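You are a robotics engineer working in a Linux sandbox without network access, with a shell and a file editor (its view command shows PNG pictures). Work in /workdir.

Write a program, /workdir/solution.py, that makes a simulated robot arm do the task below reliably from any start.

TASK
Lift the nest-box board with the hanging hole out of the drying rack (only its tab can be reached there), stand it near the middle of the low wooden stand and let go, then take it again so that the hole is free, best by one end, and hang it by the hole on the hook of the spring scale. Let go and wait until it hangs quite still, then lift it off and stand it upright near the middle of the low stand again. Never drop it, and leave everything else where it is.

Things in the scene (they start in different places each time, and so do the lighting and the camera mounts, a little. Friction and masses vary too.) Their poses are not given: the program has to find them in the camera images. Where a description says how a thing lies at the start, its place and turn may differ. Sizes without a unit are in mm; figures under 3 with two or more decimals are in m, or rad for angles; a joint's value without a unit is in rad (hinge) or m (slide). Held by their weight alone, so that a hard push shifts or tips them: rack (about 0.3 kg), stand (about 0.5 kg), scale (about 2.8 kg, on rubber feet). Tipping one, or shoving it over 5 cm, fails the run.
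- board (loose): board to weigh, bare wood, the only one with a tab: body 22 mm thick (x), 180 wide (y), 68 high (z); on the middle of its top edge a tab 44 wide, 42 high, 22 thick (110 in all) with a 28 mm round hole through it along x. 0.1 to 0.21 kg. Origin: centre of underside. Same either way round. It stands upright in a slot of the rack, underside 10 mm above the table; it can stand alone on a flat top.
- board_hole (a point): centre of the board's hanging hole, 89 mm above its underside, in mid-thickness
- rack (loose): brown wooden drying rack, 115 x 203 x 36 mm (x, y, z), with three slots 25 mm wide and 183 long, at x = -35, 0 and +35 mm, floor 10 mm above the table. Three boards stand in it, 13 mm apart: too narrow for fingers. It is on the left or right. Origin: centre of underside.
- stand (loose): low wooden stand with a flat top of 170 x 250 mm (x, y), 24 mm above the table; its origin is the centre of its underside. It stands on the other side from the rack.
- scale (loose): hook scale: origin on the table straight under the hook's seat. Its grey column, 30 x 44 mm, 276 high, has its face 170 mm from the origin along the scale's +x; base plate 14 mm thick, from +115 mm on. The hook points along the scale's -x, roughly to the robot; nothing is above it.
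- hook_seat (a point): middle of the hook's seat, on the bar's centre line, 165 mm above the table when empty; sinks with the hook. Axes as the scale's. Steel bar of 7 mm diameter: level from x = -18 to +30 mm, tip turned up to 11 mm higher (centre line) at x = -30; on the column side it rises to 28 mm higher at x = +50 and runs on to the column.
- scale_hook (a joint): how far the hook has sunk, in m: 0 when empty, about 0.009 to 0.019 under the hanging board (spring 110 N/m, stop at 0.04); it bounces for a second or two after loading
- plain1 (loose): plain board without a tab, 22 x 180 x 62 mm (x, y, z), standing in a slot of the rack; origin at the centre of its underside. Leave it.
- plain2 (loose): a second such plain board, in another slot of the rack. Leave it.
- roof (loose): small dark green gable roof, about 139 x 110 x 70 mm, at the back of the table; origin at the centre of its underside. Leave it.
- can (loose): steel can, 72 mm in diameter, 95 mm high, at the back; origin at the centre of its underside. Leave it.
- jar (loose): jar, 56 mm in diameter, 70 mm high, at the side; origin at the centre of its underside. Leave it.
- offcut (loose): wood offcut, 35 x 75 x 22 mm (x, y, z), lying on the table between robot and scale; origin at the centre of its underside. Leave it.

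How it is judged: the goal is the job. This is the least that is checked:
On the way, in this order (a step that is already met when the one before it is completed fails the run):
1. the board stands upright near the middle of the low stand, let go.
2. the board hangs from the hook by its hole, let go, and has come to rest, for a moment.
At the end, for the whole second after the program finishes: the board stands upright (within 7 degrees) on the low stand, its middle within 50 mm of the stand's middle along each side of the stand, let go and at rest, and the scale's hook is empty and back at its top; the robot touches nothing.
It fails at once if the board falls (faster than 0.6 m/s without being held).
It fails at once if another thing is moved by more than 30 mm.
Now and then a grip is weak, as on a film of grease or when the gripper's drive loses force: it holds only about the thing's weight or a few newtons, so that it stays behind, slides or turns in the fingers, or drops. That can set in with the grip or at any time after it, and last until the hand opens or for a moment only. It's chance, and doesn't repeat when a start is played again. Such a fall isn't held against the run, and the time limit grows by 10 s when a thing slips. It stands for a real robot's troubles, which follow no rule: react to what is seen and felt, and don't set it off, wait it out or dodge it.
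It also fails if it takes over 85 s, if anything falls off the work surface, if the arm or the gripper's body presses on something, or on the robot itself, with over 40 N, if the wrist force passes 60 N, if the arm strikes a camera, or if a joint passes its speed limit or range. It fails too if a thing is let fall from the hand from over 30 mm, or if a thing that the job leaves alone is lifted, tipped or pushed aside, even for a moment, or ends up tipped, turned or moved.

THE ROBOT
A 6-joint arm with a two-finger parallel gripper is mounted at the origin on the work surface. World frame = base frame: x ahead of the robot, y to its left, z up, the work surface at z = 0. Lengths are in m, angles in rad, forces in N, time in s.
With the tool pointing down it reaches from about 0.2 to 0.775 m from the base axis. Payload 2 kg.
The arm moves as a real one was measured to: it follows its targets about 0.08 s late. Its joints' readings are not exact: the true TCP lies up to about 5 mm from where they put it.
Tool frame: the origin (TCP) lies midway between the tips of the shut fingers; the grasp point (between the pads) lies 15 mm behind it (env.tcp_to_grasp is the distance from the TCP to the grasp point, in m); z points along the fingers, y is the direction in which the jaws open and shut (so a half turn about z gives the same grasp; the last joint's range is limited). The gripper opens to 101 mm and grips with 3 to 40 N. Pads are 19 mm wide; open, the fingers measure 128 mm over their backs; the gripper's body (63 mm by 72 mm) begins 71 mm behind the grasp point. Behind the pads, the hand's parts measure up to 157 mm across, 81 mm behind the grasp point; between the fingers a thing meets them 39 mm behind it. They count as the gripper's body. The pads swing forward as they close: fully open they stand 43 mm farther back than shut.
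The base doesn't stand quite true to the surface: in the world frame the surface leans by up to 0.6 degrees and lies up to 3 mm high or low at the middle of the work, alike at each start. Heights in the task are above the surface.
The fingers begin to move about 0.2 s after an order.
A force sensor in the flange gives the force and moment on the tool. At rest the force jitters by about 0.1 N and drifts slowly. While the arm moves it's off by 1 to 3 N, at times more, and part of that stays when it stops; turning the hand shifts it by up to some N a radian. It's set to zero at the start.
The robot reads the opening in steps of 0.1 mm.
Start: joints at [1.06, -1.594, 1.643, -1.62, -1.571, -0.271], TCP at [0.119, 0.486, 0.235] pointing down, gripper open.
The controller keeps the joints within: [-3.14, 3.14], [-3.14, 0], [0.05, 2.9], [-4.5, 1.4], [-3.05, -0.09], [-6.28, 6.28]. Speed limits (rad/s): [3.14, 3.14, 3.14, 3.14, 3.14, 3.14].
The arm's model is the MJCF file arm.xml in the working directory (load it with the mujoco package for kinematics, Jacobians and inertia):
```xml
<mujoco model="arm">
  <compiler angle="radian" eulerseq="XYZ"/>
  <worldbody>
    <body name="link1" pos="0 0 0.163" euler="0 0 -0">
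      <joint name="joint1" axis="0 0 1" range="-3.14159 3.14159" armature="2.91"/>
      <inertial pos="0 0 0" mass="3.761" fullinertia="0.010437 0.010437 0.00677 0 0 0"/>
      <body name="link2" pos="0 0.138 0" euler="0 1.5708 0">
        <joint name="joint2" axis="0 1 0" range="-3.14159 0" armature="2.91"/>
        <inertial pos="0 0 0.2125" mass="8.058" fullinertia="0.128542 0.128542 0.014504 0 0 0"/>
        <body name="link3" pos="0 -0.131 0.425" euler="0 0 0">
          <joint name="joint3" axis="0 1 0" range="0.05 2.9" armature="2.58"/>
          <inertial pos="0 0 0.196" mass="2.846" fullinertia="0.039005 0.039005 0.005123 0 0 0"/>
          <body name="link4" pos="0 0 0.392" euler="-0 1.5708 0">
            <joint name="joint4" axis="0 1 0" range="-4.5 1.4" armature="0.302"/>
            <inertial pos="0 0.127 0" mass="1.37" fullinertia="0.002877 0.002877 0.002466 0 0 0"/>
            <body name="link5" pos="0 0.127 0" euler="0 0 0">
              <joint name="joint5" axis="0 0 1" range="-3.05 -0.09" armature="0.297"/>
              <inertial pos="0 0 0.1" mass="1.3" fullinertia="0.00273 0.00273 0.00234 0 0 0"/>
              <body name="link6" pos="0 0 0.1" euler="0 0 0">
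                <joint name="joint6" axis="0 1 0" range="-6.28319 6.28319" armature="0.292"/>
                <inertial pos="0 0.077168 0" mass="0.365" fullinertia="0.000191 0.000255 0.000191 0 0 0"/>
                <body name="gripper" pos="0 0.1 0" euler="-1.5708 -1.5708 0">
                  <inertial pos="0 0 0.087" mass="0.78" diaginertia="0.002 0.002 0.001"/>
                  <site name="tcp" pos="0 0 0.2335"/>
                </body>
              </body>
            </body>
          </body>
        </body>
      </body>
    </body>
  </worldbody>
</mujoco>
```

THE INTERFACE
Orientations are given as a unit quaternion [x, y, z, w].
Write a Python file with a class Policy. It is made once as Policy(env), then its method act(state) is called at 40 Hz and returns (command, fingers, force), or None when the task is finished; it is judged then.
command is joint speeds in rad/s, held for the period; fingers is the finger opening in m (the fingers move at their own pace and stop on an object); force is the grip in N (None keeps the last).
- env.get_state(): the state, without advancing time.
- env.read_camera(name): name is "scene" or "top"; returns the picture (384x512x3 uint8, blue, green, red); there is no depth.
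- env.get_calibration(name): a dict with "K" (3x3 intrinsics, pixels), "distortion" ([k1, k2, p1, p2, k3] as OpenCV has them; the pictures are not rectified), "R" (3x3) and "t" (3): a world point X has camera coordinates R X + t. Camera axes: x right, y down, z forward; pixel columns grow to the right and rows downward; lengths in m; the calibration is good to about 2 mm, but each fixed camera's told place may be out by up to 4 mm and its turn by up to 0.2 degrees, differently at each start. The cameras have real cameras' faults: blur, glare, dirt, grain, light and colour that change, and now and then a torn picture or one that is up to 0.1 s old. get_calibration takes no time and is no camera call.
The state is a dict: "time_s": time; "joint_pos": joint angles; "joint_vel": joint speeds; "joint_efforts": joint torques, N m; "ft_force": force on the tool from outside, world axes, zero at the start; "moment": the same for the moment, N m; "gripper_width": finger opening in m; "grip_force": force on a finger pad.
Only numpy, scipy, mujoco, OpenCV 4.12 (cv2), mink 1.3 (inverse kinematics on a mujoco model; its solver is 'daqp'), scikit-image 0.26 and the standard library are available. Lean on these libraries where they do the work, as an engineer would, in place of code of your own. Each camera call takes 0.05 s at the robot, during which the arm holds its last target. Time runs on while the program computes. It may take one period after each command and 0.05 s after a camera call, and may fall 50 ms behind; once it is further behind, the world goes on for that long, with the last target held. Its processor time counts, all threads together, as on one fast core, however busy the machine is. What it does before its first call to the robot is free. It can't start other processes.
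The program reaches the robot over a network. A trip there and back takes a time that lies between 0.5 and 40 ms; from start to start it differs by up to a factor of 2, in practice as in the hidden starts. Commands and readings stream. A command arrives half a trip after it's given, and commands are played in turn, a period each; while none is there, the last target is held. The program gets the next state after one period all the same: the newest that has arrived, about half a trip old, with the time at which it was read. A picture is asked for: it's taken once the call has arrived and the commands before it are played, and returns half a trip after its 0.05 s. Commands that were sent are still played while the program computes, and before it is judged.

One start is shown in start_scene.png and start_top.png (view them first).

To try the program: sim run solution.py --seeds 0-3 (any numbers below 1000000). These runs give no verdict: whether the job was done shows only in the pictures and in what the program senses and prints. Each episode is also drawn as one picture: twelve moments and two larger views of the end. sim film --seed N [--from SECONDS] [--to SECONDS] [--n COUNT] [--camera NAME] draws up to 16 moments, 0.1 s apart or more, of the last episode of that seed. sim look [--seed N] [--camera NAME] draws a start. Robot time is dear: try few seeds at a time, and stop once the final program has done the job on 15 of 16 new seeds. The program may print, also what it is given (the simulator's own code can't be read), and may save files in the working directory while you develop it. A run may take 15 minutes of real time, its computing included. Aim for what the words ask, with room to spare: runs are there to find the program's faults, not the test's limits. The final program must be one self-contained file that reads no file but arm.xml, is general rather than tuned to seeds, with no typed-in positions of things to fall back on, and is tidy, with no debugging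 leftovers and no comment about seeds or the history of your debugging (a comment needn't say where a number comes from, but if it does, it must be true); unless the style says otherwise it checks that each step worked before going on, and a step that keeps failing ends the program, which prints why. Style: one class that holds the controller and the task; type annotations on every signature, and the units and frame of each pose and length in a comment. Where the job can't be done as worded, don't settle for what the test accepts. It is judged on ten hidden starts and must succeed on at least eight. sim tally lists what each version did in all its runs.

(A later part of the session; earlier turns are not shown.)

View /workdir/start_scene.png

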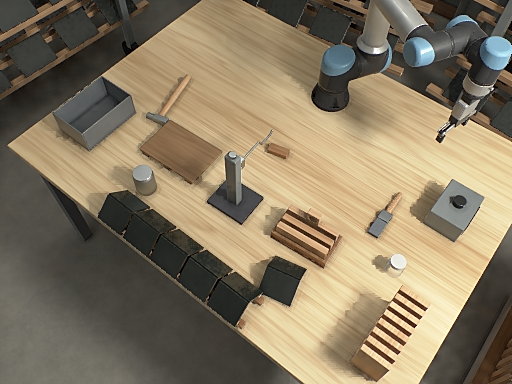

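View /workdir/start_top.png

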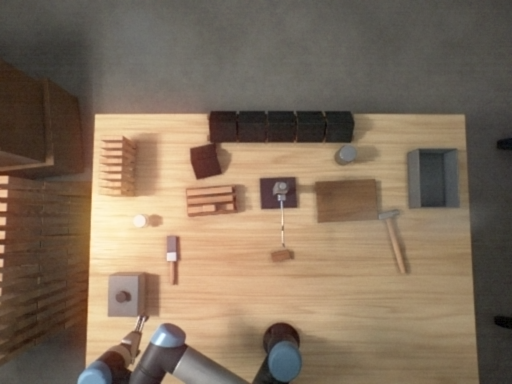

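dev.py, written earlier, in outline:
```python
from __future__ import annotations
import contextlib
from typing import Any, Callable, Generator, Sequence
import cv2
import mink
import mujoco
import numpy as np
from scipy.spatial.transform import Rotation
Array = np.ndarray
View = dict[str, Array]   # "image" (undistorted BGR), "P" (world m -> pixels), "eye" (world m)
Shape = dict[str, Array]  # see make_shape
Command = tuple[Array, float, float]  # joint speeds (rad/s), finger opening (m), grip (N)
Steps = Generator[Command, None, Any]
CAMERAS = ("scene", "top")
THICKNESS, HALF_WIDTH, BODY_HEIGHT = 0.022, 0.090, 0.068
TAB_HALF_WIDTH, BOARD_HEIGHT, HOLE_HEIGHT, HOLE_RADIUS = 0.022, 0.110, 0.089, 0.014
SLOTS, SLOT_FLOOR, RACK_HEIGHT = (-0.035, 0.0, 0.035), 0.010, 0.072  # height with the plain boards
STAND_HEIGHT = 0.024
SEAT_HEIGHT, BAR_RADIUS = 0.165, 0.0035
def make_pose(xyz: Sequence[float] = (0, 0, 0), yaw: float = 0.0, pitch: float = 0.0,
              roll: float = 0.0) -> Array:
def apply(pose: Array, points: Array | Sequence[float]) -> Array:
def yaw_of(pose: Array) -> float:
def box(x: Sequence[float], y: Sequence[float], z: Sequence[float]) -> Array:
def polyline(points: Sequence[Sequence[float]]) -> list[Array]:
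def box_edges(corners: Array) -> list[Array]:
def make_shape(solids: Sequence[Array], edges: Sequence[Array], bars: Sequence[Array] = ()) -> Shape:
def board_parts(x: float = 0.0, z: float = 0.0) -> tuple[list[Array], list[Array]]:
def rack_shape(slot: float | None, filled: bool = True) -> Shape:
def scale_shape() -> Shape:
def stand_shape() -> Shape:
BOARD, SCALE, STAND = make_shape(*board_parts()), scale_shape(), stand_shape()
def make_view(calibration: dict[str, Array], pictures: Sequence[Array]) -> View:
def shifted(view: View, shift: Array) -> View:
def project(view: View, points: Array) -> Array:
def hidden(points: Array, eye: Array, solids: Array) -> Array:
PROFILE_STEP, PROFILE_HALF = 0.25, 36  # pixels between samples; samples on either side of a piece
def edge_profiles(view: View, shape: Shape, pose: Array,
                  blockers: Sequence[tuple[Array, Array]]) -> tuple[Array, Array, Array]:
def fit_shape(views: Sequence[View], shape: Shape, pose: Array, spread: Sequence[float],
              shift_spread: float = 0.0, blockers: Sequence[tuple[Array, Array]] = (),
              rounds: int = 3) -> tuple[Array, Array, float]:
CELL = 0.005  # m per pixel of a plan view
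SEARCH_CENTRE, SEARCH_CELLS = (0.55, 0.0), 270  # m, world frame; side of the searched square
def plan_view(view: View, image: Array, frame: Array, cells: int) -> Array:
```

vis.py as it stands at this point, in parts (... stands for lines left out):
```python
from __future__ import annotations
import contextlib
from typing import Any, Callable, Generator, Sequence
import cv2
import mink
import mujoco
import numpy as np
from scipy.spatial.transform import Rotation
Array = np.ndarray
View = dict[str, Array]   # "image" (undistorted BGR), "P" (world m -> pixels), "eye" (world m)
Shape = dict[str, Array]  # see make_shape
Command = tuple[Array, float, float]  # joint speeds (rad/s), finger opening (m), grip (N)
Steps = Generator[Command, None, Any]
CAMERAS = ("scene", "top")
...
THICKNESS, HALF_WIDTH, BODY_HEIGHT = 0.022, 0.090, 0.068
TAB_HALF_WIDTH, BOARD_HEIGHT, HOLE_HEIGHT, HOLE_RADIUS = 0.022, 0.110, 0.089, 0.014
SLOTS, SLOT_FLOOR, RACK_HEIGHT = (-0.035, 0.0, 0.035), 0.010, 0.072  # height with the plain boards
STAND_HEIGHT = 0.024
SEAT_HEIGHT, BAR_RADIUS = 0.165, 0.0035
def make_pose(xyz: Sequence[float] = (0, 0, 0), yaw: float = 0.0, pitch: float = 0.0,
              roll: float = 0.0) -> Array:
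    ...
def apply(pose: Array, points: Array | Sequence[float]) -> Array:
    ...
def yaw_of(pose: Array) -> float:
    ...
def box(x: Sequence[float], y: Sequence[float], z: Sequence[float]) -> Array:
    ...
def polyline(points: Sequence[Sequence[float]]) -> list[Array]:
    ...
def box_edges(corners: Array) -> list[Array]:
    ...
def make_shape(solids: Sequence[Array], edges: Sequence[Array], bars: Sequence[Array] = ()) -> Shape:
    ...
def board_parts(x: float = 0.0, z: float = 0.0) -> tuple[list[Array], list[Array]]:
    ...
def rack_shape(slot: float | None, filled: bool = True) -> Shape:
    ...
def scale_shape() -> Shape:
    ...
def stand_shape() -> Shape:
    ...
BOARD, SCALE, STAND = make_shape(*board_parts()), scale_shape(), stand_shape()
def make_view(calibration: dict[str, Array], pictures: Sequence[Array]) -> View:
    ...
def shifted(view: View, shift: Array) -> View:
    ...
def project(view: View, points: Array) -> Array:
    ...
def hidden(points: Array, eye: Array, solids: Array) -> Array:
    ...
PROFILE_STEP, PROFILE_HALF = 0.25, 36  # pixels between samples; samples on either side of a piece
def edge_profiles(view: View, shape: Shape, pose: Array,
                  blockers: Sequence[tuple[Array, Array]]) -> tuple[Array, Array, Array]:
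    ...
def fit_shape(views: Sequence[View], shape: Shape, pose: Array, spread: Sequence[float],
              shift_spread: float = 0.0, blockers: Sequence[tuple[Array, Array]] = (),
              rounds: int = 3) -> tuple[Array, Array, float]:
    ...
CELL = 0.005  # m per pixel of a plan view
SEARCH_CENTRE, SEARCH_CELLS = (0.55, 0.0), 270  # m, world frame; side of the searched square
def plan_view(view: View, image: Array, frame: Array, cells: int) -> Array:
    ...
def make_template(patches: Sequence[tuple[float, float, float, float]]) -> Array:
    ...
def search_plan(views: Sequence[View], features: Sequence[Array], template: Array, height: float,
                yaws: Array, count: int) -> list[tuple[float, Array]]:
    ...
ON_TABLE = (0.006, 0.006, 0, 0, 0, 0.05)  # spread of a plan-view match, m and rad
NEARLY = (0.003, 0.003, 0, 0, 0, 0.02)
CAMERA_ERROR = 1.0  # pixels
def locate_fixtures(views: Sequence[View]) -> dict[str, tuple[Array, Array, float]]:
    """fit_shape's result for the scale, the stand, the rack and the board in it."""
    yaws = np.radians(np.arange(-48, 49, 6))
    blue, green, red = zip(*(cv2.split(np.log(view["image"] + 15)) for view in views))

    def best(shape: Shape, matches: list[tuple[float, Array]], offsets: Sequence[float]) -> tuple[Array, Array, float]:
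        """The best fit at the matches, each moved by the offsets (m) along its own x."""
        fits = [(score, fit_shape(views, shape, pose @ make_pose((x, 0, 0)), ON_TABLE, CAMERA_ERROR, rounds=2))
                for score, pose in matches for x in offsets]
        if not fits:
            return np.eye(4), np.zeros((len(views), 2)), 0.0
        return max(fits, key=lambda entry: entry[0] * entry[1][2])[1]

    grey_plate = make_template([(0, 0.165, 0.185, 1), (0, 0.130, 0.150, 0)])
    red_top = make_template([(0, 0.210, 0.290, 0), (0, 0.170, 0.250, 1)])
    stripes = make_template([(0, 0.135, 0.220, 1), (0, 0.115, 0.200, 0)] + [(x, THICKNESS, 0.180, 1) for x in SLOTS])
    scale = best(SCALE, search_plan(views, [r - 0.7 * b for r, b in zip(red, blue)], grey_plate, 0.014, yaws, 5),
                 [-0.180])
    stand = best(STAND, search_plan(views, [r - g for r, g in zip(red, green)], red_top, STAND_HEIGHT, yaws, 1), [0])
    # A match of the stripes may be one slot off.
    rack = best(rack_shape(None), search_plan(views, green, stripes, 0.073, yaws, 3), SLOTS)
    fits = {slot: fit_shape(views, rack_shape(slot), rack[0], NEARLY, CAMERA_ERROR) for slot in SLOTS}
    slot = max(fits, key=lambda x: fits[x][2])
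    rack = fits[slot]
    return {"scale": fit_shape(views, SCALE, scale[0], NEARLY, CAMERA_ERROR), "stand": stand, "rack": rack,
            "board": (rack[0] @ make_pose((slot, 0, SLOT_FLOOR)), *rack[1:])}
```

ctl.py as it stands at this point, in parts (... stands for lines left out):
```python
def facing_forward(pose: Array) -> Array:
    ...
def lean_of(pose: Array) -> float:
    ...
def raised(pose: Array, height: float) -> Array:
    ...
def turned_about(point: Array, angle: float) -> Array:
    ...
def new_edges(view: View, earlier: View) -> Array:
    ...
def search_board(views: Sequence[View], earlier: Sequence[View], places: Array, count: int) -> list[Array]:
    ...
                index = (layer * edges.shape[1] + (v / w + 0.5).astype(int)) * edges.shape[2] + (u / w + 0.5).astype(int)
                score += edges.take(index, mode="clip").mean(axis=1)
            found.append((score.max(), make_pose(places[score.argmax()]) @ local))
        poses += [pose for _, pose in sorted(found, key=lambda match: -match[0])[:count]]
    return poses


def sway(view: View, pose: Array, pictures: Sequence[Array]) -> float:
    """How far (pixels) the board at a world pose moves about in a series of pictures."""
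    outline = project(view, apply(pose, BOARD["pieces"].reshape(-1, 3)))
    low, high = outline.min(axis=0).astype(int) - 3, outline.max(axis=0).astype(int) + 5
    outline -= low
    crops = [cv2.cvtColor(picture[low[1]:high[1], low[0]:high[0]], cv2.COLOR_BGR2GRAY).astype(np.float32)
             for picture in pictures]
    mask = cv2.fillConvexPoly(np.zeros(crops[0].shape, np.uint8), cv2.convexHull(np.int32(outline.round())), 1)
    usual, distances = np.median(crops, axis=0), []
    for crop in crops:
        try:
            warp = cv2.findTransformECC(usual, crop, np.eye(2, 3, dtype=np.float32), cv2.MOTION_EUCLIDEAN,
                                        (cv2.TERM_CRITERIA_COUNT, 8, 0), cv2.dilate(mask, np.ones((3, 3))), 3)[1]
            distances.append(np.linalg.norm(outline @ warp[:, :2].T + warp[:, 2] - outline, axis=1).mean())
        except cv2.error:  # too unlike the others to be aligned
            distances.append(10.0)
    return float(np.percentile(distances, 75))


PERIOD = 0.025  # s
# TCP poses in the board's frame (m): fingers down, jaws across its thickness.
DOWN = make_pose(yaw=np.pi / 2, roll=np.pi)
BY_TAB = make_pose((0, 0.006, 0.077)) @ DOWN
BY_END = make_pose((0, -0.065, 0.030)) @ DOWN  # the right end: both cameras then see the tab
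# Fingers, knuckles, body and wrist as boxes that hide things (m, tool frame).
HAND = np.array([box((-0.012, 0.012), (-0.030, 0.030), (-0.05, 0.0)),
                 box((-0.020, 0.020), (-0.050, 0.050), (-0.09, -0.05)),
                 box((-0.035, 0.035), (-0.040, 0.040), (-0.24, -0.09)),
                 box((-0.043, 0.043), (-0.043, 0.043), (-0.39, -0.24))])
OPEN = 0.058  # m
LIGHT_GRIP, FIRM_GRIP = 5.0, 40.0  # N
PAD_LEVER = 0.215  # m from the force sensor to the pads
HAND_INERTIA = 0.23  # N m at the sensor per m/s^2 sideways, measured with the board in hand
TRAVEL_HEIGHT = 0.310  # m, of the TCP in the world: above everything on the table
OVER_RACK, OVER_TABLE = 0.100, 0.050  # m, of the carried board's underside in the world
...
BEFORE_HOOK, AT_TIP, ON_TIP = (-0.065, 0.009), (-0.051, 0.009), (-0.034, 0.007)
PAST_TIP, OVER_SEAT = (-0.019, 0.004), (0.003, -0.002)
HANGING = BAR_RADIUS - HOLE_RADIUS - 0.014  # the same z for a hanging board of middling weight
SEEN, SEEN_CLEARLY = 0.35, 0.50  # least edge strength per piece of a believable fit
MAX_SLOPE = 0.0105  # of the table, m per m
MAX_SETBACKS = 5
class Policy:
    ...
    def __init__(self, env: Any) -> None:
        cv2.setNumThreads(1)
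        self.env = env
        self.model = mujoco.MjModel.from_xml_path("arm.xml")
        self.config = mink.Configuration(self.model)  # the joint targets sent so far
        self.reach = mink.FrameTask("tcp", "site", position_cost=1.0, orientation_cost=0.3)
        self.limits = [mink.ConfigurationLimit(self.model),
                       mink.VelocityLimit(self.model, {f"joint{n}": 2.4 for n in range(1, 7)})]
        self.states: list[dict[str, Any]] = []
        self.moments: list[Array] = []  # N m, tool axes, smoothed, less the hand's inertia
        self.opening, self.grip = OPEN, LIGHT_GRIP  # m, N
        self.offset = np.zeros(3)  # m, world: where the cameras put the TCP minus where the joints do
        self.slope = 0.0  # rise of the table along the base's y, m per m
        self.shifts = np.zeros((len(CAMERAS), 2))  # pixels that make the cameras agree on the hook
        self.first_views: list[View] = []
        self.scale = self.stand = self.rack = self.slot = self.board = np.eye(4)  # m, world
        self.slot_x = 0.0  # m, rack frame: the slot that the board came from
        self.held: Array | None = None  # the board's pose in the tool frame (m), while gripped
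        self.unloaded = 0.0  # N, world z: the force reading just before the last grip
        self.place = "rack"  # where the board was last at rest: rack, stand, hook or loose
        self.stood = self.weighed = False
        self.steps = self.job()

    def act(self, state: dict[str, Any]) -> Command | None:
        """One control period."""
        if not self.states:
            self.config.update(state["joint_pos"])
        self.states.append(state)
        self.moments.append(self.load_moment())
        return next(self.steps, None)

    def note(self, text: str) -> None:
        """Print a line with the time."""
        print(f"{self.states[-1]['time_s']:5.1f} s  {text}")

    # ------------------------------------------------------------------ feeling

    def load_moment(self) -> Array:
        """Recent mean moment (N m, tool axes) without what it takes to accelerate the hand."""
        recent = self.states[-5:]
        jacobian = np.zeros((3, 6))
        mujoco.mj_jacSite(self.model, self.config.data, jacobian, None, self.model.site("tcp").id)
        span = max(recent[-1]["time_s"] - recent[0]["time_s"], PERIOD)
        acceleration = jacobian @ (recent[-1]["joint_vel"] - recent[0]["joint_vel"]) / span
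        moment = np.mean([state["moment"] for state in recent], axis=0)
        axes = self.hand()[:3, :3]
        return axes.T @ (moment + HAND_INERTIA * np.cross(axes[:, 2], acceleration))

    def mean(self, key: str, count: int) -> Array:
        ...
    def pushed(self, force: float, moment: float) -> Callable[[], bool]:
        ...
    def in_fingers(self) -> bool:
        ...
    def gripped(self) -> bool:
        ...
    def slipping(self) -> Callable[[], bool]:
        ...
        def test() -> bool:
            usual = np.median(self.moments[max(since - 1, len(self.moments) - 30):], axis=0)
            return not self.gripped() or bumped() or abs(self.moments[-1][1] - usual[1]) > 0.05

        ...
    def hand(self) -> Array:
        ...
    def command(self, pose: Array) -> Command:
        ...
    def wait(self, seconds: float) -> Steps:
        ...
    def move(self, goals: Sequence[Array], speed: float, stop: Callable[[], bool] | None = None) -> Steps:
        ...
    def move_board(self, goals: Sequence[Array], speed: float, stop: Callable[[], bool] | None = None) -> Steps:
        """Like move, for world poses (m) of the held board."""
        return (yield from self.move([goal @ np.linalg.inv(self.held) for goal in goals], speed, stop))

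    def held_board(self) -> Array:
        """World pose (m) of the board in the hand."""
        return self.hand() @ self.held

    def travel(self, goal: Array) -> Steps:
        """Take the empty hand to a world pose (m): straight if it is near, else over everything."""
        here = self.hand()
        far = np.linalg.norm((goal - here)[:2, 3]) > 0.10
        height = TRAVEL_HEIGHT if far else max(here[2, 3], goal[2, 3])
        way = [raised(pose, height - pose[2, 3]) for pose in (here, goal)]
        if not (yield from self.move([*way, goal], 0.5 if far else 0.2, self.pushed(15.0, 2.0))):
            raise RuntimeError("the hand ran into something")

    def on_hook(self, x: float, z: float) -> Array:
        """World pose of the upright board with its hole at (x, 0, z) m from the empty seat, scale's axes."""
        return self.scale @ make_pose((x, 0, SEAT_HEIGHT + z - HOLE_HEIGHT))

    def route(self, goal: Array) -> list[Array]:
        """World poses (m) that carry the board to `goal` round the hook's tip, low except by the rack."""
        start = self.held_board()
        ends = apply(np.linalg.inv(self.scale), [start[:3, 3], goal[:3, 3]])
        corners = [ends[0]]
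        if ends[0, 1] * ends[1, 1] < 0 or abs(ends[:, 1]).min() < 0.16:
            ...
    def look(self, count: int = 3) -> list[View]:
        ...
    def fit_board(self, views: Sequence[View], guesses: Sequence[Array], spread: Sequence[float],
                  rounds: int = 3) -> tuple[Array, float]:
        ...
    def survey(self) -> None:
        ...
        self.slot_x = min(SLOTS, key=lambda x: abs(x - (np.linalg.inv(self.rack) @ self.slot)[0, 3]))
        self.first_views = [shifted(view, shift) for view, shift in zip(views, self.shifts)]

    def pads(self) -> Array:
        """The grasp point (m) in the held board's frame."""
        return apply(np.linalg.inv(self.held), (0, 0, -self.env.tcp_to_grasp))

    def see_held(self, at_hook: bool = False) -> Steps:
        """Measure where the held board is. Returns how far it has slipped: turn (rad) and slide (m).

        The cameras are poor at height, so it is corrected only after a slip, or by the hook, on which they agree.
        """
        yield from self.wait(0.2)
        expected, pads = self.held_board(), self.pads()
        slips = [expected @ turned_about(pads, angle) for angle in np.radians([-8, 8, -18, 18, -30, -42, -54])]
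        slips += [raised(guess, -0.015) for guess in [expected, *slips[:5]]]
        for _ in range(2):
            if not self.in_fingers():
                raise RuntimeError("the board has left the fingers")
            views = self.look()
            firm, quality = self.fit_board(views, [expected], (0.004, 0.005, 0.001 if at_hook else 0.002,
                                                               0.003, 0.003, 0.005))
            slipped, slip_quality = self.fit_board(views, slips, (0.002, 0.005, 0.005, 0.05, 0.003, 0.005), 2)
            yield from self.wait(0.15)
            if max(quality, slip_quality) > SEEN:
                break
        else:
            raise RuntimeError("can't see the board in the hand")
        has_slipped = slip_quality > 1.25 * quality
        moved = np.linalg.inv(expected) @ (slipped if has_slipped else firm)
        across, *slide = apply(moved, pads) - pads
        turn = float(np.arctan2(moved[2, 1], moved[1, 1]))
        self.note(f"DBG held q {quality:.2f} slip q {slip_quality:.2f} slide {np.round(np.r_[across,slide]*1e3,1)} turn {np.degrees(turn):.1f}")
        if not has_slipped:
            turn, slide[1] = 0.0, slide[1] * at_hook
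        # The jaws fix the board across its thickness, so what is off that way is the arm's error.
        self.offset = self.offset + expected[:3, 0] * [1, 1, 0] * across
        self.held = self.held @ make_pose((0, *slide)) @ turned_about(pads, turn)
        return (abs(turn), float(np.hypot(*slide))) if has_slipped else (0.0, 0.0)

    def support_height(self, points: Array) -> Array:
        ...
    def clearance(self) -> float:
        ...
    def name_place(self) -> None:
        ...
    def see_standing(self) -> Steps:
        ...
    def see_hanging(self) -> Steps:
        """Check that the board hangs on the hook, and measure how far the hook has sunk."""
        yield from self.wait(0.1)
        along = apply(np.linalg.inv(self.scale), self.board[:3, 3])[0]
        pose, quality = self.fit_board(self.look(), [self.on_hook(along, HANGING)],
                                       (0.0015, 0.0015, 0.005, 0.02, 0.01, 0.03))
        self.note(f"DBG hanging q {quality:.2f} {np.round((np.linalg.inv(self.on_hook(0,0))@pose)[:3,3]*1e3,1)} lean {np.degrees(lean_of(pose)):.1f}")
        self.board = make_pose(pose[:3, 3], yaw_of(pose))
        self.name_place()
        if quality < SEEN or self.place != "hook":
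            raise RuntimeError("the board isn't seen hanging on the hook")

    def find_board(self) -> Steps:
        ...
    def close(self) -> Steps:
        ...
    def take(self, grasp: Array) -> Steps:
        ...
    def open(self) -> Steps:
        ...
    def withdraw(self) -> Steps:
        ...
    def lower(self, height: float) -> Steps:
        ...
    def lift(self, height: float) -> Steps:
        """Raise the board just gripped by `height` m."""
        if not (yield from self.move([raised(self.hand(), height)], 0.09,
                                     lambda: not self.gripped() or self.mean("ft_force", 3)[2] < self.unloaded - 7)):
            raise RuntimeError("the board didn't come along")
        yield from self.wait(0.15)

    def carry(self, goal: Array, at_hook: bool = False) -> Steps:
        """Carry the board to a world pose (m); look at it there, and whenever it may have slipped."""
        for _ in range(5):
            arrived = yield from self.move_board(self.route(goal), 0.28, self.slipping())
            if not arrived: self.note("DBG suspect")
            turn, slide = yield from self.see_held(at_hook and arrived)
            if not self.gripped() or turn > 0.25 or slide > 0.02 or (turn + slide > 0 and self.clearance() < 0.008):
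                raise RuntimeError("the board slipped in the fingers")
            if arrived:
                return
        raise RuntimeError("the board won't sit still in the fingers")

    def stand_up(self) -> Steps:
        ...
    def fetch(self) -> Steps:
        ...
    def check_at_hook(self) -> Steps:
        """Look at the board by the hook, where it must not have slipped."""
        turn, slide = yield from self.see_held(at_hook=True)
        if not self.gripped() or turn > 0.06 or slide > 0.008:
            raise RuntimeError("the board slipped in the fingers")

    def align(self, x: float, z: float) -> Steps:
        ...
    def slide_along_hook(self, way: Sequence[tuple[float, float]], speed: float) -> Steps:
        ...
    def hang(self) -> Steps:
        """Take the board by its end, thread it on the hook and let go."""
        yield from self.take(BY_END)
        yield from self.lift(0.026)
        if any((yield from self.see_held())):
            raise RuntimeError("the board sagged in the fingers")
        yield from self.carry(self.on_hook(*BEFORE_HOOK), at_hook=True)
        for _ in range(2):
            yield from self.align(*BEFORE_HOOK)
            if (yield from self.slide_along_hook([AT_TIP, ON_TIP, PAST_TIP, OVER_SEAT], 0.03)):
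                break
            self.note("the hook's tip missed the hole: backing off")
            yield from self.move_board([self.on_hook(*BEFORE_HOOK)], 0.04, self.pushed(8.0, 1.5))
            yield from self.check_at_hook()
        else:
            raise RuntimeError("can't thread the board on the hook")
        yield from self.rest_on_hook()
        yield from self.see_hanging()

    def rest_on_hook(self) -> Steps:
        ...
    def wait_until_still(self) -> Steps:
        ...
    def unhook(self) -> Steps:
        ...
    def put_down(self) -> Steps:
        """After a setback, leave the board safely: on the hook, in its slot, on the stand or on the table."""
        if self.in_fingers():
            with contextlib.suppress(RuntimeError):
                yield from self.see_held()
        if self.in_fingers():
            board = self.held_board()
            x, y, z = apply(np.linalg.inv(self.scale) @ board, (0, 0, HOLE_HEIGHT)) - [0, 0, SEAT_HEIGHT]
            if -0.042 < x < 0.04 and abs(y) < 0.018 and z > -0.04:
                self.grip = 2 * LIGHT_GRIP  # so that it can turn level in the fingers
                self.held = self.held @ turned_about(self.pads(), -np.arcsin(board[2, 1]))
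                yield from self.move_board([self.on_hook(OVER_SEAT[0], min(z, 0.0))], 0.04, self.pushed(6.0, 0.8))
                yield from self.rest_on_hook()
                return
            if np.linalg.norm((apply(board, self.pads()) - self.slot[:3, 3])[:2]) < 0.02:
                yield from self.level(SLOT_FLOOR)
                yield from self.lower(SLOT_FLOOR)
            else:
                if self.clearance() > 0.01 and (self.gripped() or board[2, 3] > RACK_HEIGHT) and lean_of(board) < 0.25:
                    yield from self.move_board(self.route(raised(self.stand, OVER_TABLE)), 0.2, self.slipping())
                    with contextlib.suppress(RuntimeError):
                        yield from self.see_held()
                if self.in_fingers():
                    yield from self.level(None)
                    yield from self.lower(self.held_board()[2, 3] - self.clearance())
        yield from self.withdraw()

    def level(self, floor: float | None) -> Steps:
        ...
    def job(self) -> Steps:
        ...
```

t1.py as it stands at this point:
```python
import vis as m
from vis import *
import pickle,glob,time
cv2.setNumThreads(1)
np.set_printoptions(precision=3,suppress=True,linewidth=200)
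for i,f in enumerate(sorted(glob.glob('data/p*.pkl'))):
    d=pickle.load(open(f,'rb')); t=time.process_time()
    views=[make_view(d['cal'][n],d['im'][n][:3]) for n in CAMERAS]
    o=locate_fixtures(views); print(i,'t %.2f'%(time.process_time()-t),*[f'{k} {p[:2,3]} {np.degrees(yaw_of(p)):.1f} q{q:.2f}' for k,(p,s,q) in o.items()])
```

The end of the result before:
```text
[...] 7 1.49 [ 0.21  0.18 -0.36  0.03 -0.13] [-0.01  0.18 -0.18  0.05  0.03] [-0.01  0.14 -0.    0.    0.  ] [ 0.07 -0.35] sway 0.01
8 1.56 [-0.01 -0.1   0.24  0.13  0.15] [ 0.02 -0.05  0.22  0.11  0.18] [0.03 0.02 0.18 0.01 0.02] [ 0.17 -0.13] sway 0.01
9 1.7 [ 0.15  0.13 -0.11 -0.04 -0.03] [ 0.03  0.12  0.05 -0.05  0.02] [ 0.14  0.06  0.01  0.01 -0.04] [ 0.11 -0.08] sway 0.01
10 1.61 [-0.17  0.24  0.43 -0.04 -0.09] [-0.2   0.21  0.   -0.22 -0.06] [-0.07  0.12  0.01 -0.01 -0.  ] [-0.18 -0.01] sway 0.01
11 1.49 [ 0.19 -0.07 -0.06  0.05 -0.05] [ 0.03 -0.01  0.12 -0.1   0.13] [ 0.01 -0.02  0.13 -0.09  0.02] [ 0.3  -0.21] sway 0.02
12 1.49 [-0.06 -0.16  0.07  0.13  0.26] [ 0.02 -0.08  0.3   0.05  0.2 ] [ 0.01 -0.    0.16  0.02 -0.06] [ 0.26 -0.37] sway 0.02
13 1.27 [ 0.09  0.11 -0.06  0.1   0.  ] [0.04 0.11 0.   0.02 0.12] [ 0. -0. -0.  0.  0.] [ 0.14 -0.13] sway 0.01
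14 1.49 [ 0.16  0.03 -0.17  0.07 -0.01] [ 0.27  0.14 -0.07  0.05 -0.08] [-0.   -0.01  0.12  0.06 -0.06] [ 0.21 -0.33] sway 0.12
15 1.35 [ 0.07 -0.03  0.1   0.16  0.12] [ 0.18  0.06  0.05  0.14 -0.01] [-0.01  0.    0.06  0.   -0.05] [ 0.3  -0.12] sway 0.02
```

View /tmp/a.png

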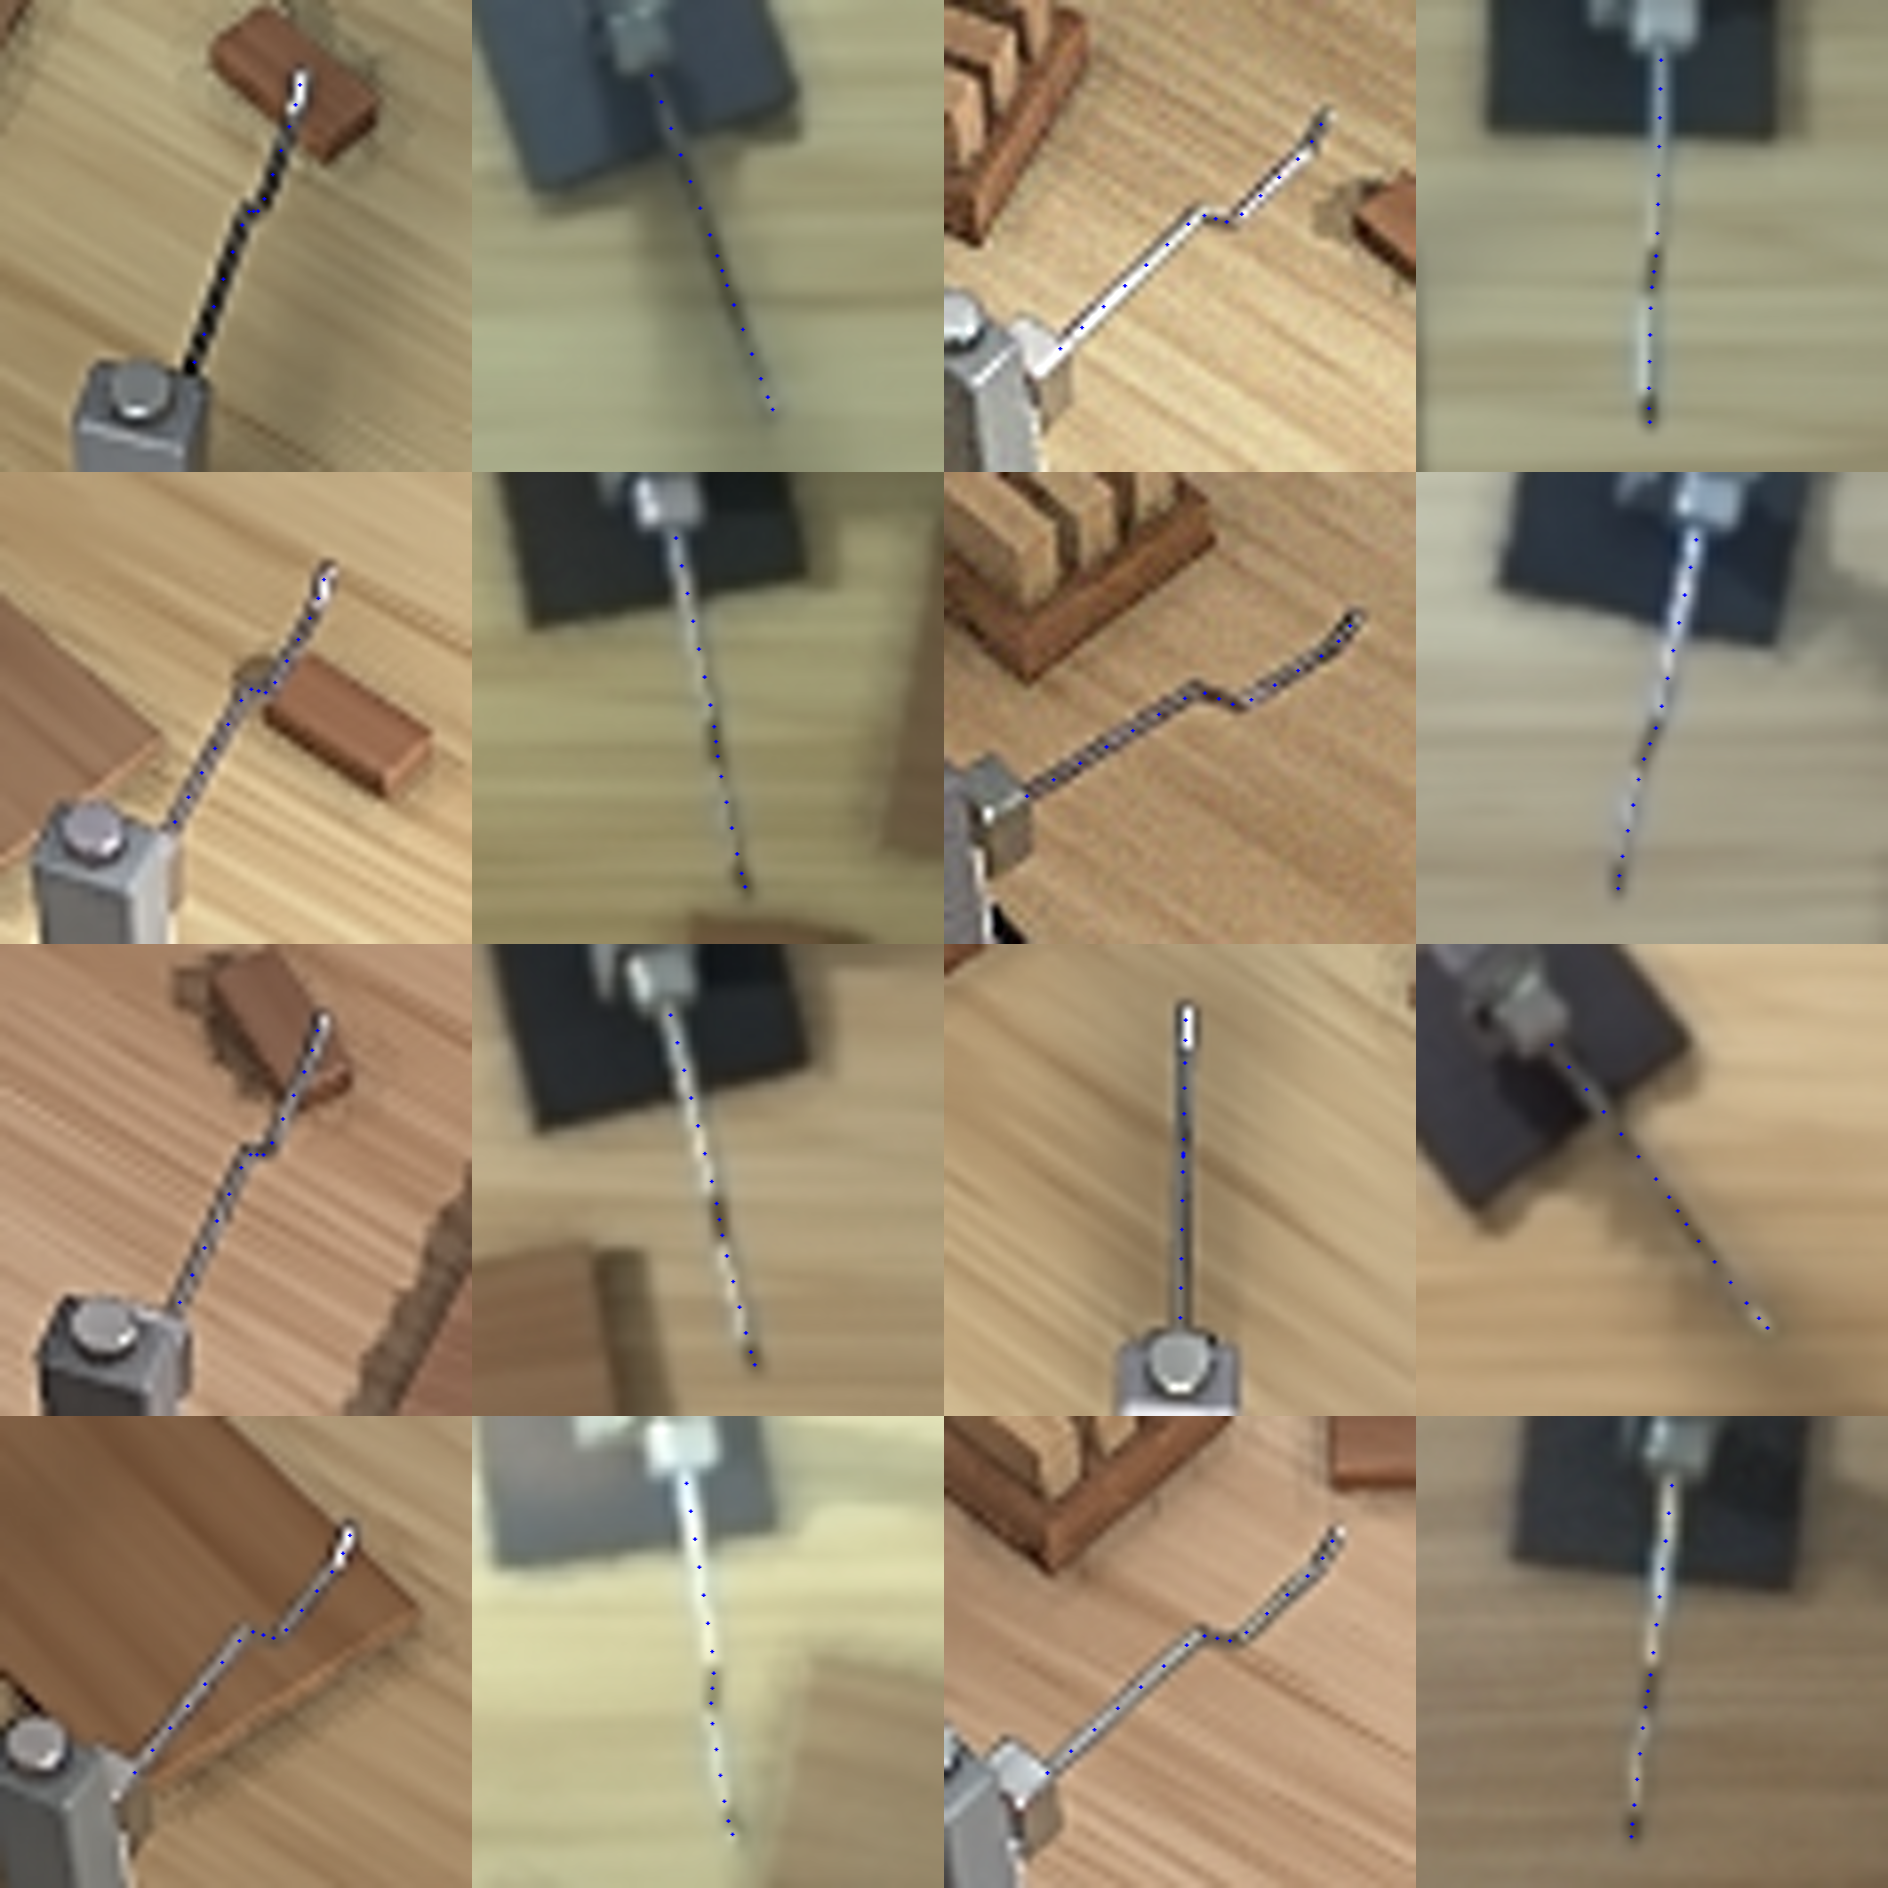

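```bash
cd /workdir; mv vis2.py vis.py; cat > ed.py <<'E'
class Ed:
    def __init__(s,f): s.f=f; s.s=open(f).read()
    def sub(s,a,b,new):
        i=s.s.index(a); j=s.s.index(b,i); s.s=s.s[:i]+new+s.s[j:]
    def rep(s,a,b):
        assert a in s.s,a
        s.s=s.s.replace(a,b)
    def save(s): open(s.f,'w').write(s.s)
E
python - <<'E'
from ed import Ed
e=Ed('vis.py')
e.rep('''    return {"scale": fit_shape(views, SCALE, scale[0], NEARLY, CAMERA_ERROR), "stand": stand, "rack": rack,
''','''    # The scale leans with the table; its pose is kept level, but true at the seat.
    leaning, *rest = fit_shape(views, SCALE, scale[0], (0.003, 0.003, 0, 0.008, 0.008, 0.02), CAMERA_ERROR)
    scale = (make_pose((*apply(leaning, (0, 0, SEAT_HEIGHT))[:2], 0), yaw_of(leaning)), *rest)
    return {"scale": scale, "stand": stand, "rack": rack,
''')
e.save()
e=Ed('ctl.py')
e.sub("def sway","PERIOD = 0.025",'''def sway(view: View, pose: Array, pictures: Sequence[Array]) -> float:
    """How far (pixels) the board at a world pose moves about in a series of pictures."""
    outline = project(view, apply(pose, BOARD["pieces"].reshape(-1, 3)))
    mask = cv2.fillConvexPoly(np.zeros(pictures[0].shape[:2], np.uint8), cv2.convexHull(np.int32(outline.round())), 1)
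    v, u = np.nonzero(cv2.dilate(mask, np.ones((3, 3))))
    greys = np.array([cv2.GaussianBlur(np.float32(cv2.cvtColor(picture, cv2.COLOR_BGR2GRAY)), (0, 0), 0.7)
                      for picture in pictures])
    usual = greys.mean(axis=0)
    dv, du = (slope[v, u] for slope in np.gradient(usual))
    turn = (dv * (u - u.mean()) - du * (v - v.mean())) / np.hypot(u.std(), v.std())
    # Each picture is the usual one, shifted and turned a little, in a slightly different light.
    causes = np.c_[du, dv, turn, usual[v, u], np.ones(len(u))]
    motion = np.linalg.lstsq(causes, (greys[:, v, u] - usual[v, u]).T, rcond=None)[0][:3]
    return float(np.percentile(np.linalg.norm(motion - np.median(motion, axis=1, keepdims=True), axis=0), 75))


''')
e.rep('''        self.moments.append(self.load_moment())
''','''        self.feel()
''')
e.rep('''    def load_moment(self) -> Array:
        """Recent mean moment (N m, tool axes) without what it takes to accelerate the hand."""''','''    def feel(self) -> None:
        """Record the recent mean moment (N m, tool axes) without what it takes to accelerate the hand."""''')
e.rep('''        return axes.T @ (moment + HAND_INERTIA * np.cross(axes[:, 2], acceleration))''','''        self.inertial = axes.T @ (HAND_INERTIA * np.cross(axes[:, 2], acceleration))
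        self.moments.append(axes.T @ moment + self.inertial)''')
e.rep('''        self.opening, self.grip = OPEN, LIGHT_GRIP  # m, N''','''        self.inertial = np.zeros(3)  # N m, tool axes: the share last taken out for that
        self.opening, self.grip = OPEN, LIGHT_GRIP  # m, N''')
e.rep('''            return not self.gripped() or bumped() or abs(self.moments[-1][1] - usual[1]) > 0.05''','''            swung = abs(self.moments[-1][1] - usual[1]) > 0.045 + 0.15 * abs(self.inertial[1])
            return swung or bumped() or not self.gripped()''')
e.rep("def see_held(self, at_hook: bool = False)","def see_held(self)")
e.rep("so it is corrected only after a slip, or by the hook, on which they agree.","so that is corrected only after a slip.")
e.rep('''(0.004, 0.005, 0.001 if at_hook else 0.002,
                                                               0.003, 0.003, 0.005))''','''(0.004, 0.005, 0.001, 0.004, 0.003, 0.005))''')
e.rep("turn, slide[1] = 0.0, slide[1] * at_hook","turn = slide[1] = 0.0")
e.rep("goal: Array, at_hook: bool = False)","goal: Array)")
e.rep("self.see_held(at_hook and arrived)","self.see_held()")
e.rep("self.see_held(at_hook=True)","self.see_held()")
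e.rep("self.on_hook(*BEFORE_HOOK), at_hook=True)","self.on_hook(*BEFORE_HOOK))")
e.rep('''self.fit_board(self.look(), [self.on_hook(along, HANGING)],
                                       (0.0015, 0.0015, 0.005, 0.02, 0.01, 0.03))''','''self.fit_board(self.look()[:1], [self.on_hook(along, HANGING)],
                                       (0.0004, 0.003, 0.005, 0.02, 0.005, 0.02))''')
e.rep('''        along = apply(''','''        # It stays where it was put along the bar, so the oblique camera alone gives its height.
        along = apply(''')
e.save()
E
cat >> wrap.py <<'E'
    def carry(s,*a,**k):
        s.n_carry=getattr(s,'n_carry',0)+1; s.phase=(f'carry{s.n_carry}',s.states[-1]['time_s']); return super().carry(*a,**k)
    def slide_along_hook(s,*a,**k):
        s.n_slide=getattr(s,'n_slide',0)+1; s.phase=(f'slide{s.n_slide}',s.states[-1]['time_s']); return super().slide_along_hook(*a,**k)
    def lift(s,*a,**k):
        s.n_lift=getattr(s,'n_lift',0)+1; s.phase=(f'lift{s.n_lift}',s.states[-1]['time_s']); return super().lift(*a,**k)
def inject(*plan):
    def f(s,st,c):
        done=s.__dict__.setdefault('n_fault',0)
        if done>=len(plan): return c
        phase,delay,kind=plan[done]; ph=getattr(s,'phase',('',0)); t=st['time_s']
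        if s.fault_t is None and ph[0]==phase and t>ph[1]+delay: s.fault_t=t; s.note(f'INJECT {kind}')
        if s.fault_t is not None:
            if c[1]>0 or (kind=='drop' and t>s.fault_t+.45) or (kind=='blip' and t>s.fault_t+.1): s.n_fault+=1; s.fault_t=None; return c
            return (c[0],0.03,c[2]) if kind=='drop' else (c[0],c[1],3.0)
        return c
    return f
E
cat > mk.sh <<'E'
# mk.sh name 'plan'
cat vis.py ctl.py wrap.py > $1.py; [ -n "$2" ] && echo "FAULT=inject($2)" >> $1.py; true
E
sh mk.sh dev; python - <<'E'
import dev,pickle,glob
for i in (1,5,14,3):
    d=pickle.load(open(sorted(glob.glob('data/p*.pkl'))[i],'rb')); views=[dev.make_view(d['cal'][n],d['im'][n]) for n in dev.CAMERAS]
    print(dev.sway(views[0],dev.locate_fixtures(views)['board'][0],d['im']['scene']))
E
mv data/r*.pkl old/
sh mk.sh fa "('carry1',1.8,'drop'),"; sh mk.sh fb "('carry2',0.9,'weak'),";  sh mk.sh fc "('carry2',1.2,'drop'),"; sh mk.sh fd "('slide1',1.0,'weak'),"
sim run fa.py --seeds 0; sim run fb.py --seeds 4; sim run fc.py --seeds 5; sim run fd.py --seeds 6
```

```text
0.06278416058969861
0.01988721212029473
0.08137053003784575
0.009207256344320847
seed 0: ran (69.03 s, 4.01 s of it while the program computed)
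  peaks (forces smoothed over 0.04 s; joint_speed as a share of its limit): {'wrist_N': 11.8, 'joint_speed': 0.59}
  printed:
      7.3 s  DBG closed [-0.   2.1 -0. ] w 0.0212 f 34.4
      8.2 s  setback: the board didn't come along
      9.1 s  DBG held q 0.60 slip q 0.91 slide [-2.5 -3.3 -5.3] turn 5.6
     13.3 s  DBG find 0.74 rack 0.66 0.78 [[0.974, -0.218, 0.054, 0.511], [0.224, 0.964, -0.145, -0.268], [-0.021, 0.153, 0.988, 0.024]]
     13.3 s  found the board (rack)
     18.9 s  DBG closed [-0.   0.1 -0. ] w 0.0212 f 34.7
     19.5 s  setback: the board didn't come along
     20.4 s  DBG held q 0.95 slip q 0.98 slide [-0.2  0.  -0. ] turn -0.0
     23.9 s  DBG lower arrived True z 0.0002
     26.9 s  DBG find 0.49 rack 0.64 0.75 [[0.955, -0.265, -0.133, 0.524], [0.267, 0.964, -0.002, -0.259], [0.129, -0.034, 0.991, 0.066]]
     26.9 s  found the board (loose)
     32.4 s  DBG closed [-0.  0. -0.] w -0.0000 f 0.0
     32.4 s  the grip is weak or empty: opening
     34.6 s  DBG closed [-0.  0. -0.] w -0.0000 f 0.0
     34.6 s  the grip is weak or empty: opening
     35.3 s  setback: no firm grip on the board
     37.7 s  DBG find 0.51 rack 0.64 0.75 [[0.974, -0.222, 0.05, 0.508], [0.227, 0.964, -0.139, -0.254], [-0.017, 0.147, 0.989, 0.069]]
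     37.7 s  found the board (loose)
     43.2 s  DBG closed [-0.  0. -0.] w -0.0000 f 0.0
     43.2 s  the grip is weak or empty: opening
     45.4 s  DBG closed [-0.  0. -0.] w -0.0000 f 0.0
     45.4 s  the grip is weak or empty: opening
     46.1 s  setback: no firm grip on the board
     48.5 s  DBG find 0.52 rack 0.65 0.76 [[0.976, -0.211, 0.06, 0.508], [0.219, 0.961, -0.169, -0.253], [-0.022, 0.178, 0.984, 0.069]]
     48.5 s  found the board (loose)
     54.0 s  DBG closed [-0.  0. -0.] w -0.0000 f 0.0
     54.0 s  the grip is weak or empty: opening
     56.2 s  DBG closed [-0.  0. -0.] w -0.0000 f 0.0
     56.2 s  the grip is weak or empty: opening
     56.9 s  setback: no firm grip on the board
     59.3 s  DBG find 0.52 rack 0.64 0.75 [[0.976, -0.211, 0.05, 0.508], [0.217, 0.963, -0.161, -0.253], [-0.014, 0.168, 0.986, 0.068]]
     59.3 s  found the board (loose)
     64.8 s  DBG closed [-0.  0. -0.] w -0.0000 f 0.0
     64.8 s  the grip is weak or empty: opening
     67.0 s  DBG closed [-0.  0. -0.] w -0.0000 f 0.0
     67.0 s  the grip is weak or empty: opening
     67.7 s  giving up after 6 setbacks: no firm grip on the board
    data/r1799225293976078172.pkl
seed 0 drawn, picture: /workdir/pics/film_28_0.png
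1 run
seed 4: ran (63.7 s, 2.6 s of it while the program computed)
  peaks (forces smoothed over 0.04 s; joint_speed as a share of its limit): {'wrist_N': 10.55, 'joint_speed': 0.36}
  printed:
      6.3 s  DBG closed [ 0.   2.6 -0. ] w 0.0209 f 34.7
      8.8 s  DBG suspect
      9.7 s  DBG held q 1.24 slip q 1.28 slide [-2.7 -0.2  1. ] turn 0.1
     11.8 s  DBG suspect
     12.7 s  DBG held q 1.06 slip q 1.10 slide [-1.1  1.2  0. ] turn 0.0
     14.1 s  DBG held q 1.25 slip q 1.24 slide [0.8 0.9 1. ] turn 0.1
     16.7 s  DBG lower arrived False z 0.0193
     16.7 s  DBG slope 0.0082
     18.0 s  DBG standing q 0.99 [-0.6  1.2 -0.7] lean 0.2
     18.0 s  the board stands on the stand
     22.3 s  DBG closed [-0.  -0.1 -0. ] w 0.0212 f 34.7
     23.9 s  DBG held q 0.93 slip q 1.07 slide [ 1.3  3.9 -2.5] turn -0.2
     24.8 s  INJECT weak
     25.0 s  DBG suspect
     25.9 s  DBG held q 0.24 slip q 0.68 slide [-1.5 -5.5 -1.5] turn -22.2
     25.9 s  setback: the board slipped in the fingers
     26.8 s  DBG held q 0.66 slip q 0.69 slide [ 0.1 -0.4  0.1] turn -0.0
     29.2 s  DBG lower arrived False z 0.0008
     32.0 s  DBG find 0.70 rack 0.65 0.89 [[0.994, -0.109, 0.005, 0.351], [0.109, 0.994, -0.009, -0.097], [-0.004, 0.01, 1.0, -0.0]]
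     32.0 s  found the board (loose)
     37.6 s  DBG closed [ 0.  -0.2 -0. ] w 0.0212 f 34.4
     39.1 s  DBG held q 0.62 slip q 0.64 slide [ 1.  -0.3 -0.1] turn 0.0
     41.1 s  DBG held q 0.68 slip q 0.68 slide [-0.9 -1.  -0.3] turn 0.0
     46.1 s  DBG hanging q 0.92 [  3.    0.7 -25.8] lean 0.1
     46.1 s  DBG sway 0.047
     47.4 s  DBG sway 0.045
     48.4 s  DBG hanging q 0.92 [  3.    0.  -25.9] lean 0.3
     48.4 s  the board hangs still
     52.1 s  DBG closed [ 0. -0. -0.] w 0.0212 f 35.3
     53.8 s  DBG held q 0.66 slip q 0.66 slide [ 0.4  1.1 -0.7] turn -0.0
     58.6 s  DBG held q 1.01 slip q 1.04 slide [-0.3  0.7 -1.3] turn -0.0
     60.7 s  DBG lower arrived False z 0.0256
     62.0 s  DBG standing q 0.94 [ 2.  -0.3 -1.7] lean 0.9
     62.0 s  the board stands on the stand
     62.0 s  done
    data/r1799225369604479054.pkl
seed 4 drawn, picture: /workdir/pics/film_29_4.png
1 run
seed 5: ran (39.73 s, 4.04 s of it while the program computed)
  peaks (forces smoothed over 0.04 s; joint_speed as a share of its limit): {'wrist_N': 8.55, 'joint_speed': 0.58}
  printed:
      7.4 s  DBG closed [-0.   0.3 -0. ] w 0.0212 f 34.4
     12.5 s  DBG held q 1.06 slip q 1.11 slide [ 0.5 -7.2  0.9] turn 0.0
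     14.2 s  DBG lower arrived False z 0.0295
     14.2 s  DBG slope 0.0093
     15.5 s  DBG standing q 0.91 [-2.1 -0.1  3.9] lean 0.7
     15.5 s  the board stands on the stand
     19.9 s  DBG closed [ 0.  -0.2 -0. ] w 0.0212 f 34.4
     21.4 s  DBG held q 0.98 slip q 1.02 slide [-3.4 -1.6  0.6] turn -0.0
     22.6 s  INJECT drop
     23.1 s  DBG suspect
     24.0 s  DBG held q 0.34 slip q 0.40 slide [-3.  -5.1  0.3] turn 0.0
     24.0 s  setback: the board slipped in the fingers
     26.9 s  DBG find 0.93 rack 0.50 0.70 [[-0.005, -0.217, 0.976, 0.444], [0.024, -0.976, -0.217, -0.029], [1.0, 0.022, 0.01, 0.012]]
     26.9 s  found the board (loose)
     26.9 s  setback: the board lies flat
     29.6 s  DBG find 0.92 rack 0.50 0.70 [[0.004, -0.214, 0.977, 0.444], [0.016, -0.977, -0.214, -0.029], [1.0, 0.017, -0.0, 0.013]]
     29.6 s  found the board (loose)
     29.6 s  setback: the board lies flat
     32.2 s  DBG find 0.95 rack 0.49 0.70 [[-0.0, -0.216, 0.976, 0.444], [0.02, -0.976, -0.216, -0.029], [1.0, 0.02, 0.005, 0.013]]
     32.2 s  found the board (loose)
     32.2 s  setback: the board lies flat
     34.9 s  DBG find 0.93 rack 0.50 0.70 [[-0.006, -0.217, 0.976, 0.444], [0.026, -0.976, -0.217, -0.029], [1.0, 0.024, 0.011, 0.012]]
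     34.9 s  found the board (loose)
     34.9 s  setback: the board lies flat
     37.4 s  DBG find 0.93 rack 0.51 0.71 [[-0.013, -0.212, 0.977, 0.444], [0.019, -0.977, -0.212, -0.029], [1.0, 0.016, 0.017, 0.012]]
     37.4 s  found the board (loose)
     37.4 s  giving up after 6 setbacks: the board lies flat
    data/r1799225415496255479.pkl
seed 5 drawn, picture: /workdir/pics/film_30_5.png
1 run
seed 6: ran (69.83 s, 3.52 s of it while the program computed)
  peaks (forces smoothed over 0.04 s; joint_speed as a share of its limit): {'wrist_N': 7.67, 'joint_speed': 0.39}
  printed:
      6.7 s  DBG closed [ 0.   0.1 -0. ] w 0.0217 f 8.4
      6.7 s  the grip is weak or empty: opening
      8.8 s  DBG closed [ 0.  0. -0.] w 0.0210 f 34.5
     14.0 s  DBG held q 0.98 slip q 1.03 slide [-1.3  1.7  0.9] turn 0.1
     16.6 s  DBG lower arrived False z 0.0198
     16.6 s  DBG slope 0.0077
     17.9 s  DBG standing q 0.90 [-0.6  1.6 -0.3] lean 0.3
     17.9 s  the board stands on the stand
     22.2 s  DBG closed [-0. -0. -0.] w 0.0212 f 34.8
     23.9 s  DBG held q 0.87 slip q 0.89 slide [ 1.   2.8 -0.4] turn 0.1
     27.0 s  DBG held q 0.80 slip q 0.82 slide [-1.3 -1.4  0.3] turn 0.2
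     28.3 s  INJECT weak
     28.4 s  DBG stopped on hook False
     29.3 s  DBG held q 0.34 slip q 0.79 slide [ 0.3 -2.4 -1.1] turn -12.2
     29.3 s  setback: the board slipped in the fingers
     30.3 s  DBG held q 0.79 slip q 0.78 slide [-0.1 -0.1  0.4] turn -0.1
     35.1 s  DBG find 0.80 rack 0.71 0.86 [[0.992, 0.125, -0.003, 0.547], [-0.125, 0.992, 0.024, -0.057], [0.006, -0.024, 1.0, 0.049]]
     35.1 s  found the board (hook)
     35.1 s  DBG sway 0.008
     37.2 s  DBG sway 0.011
     38.4 s  DBG hanging q 0.94 [  2.    0.2 -26.2] lean 0.7
     38.4 s  the board hangs still
     43.2 s  DBG closed [ 0.   0.1 -0. ] w 0.0212 f 35.2
     45.0 s  DBG held q 0.79 slip q 0.81 slide [-0.5  2.   0.4] turn -0.2
     45.5 s  DBG stopped on hook False
     46.5 s  DBG held q 0.54 slip q 0.83 slide [-1.8 -2.  -1.7] turn -8.1
     46.5 s  setback: the board slipped in the fingers
     47.5 s  DBG held q 0.83 slip q 0.82 slide [0.1 0.2 0.2] turn 0.1
     51.4 s  DBG find 0.76 rack 0.70 0.87 [[0.993, 0.119, 0.002, 0.55], [-0.119, 0.991, 0.057, -0.058], [0.005, -0.057, 0.998, 0.049]]
     51.4 s  found the board (hook)
     56.9 s  DBG closed [ 0. -0. -0.] w 0.0212 f 35.2
     58.6 s  DBG held q 0.70 slip q 0.81 slide [ 3.5  2.8 -0.6] turn -0.2
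     59.8 s  DBG held q 0.74 slip q 0.83 slide [-0.4 -0.7 -1. ] turn -0.2
     65.3 s  DBG held q 0.80 slip q 0.87 slide [ 1.1  2.5 -1.3] turn -0.1
     66.7 s  DBG lower arrived False z 0.0325
     68.0 s  DBG standing q 0.86 [-2.9 -6.2 -1.7] lean 0.2
     68.0 s  the board stands on the stand
     68.0 s  done
    data/r1799225498464487613.pkl
seed 6 drawn, picture: /workdir/pics/film_31_6.png
1 run
```

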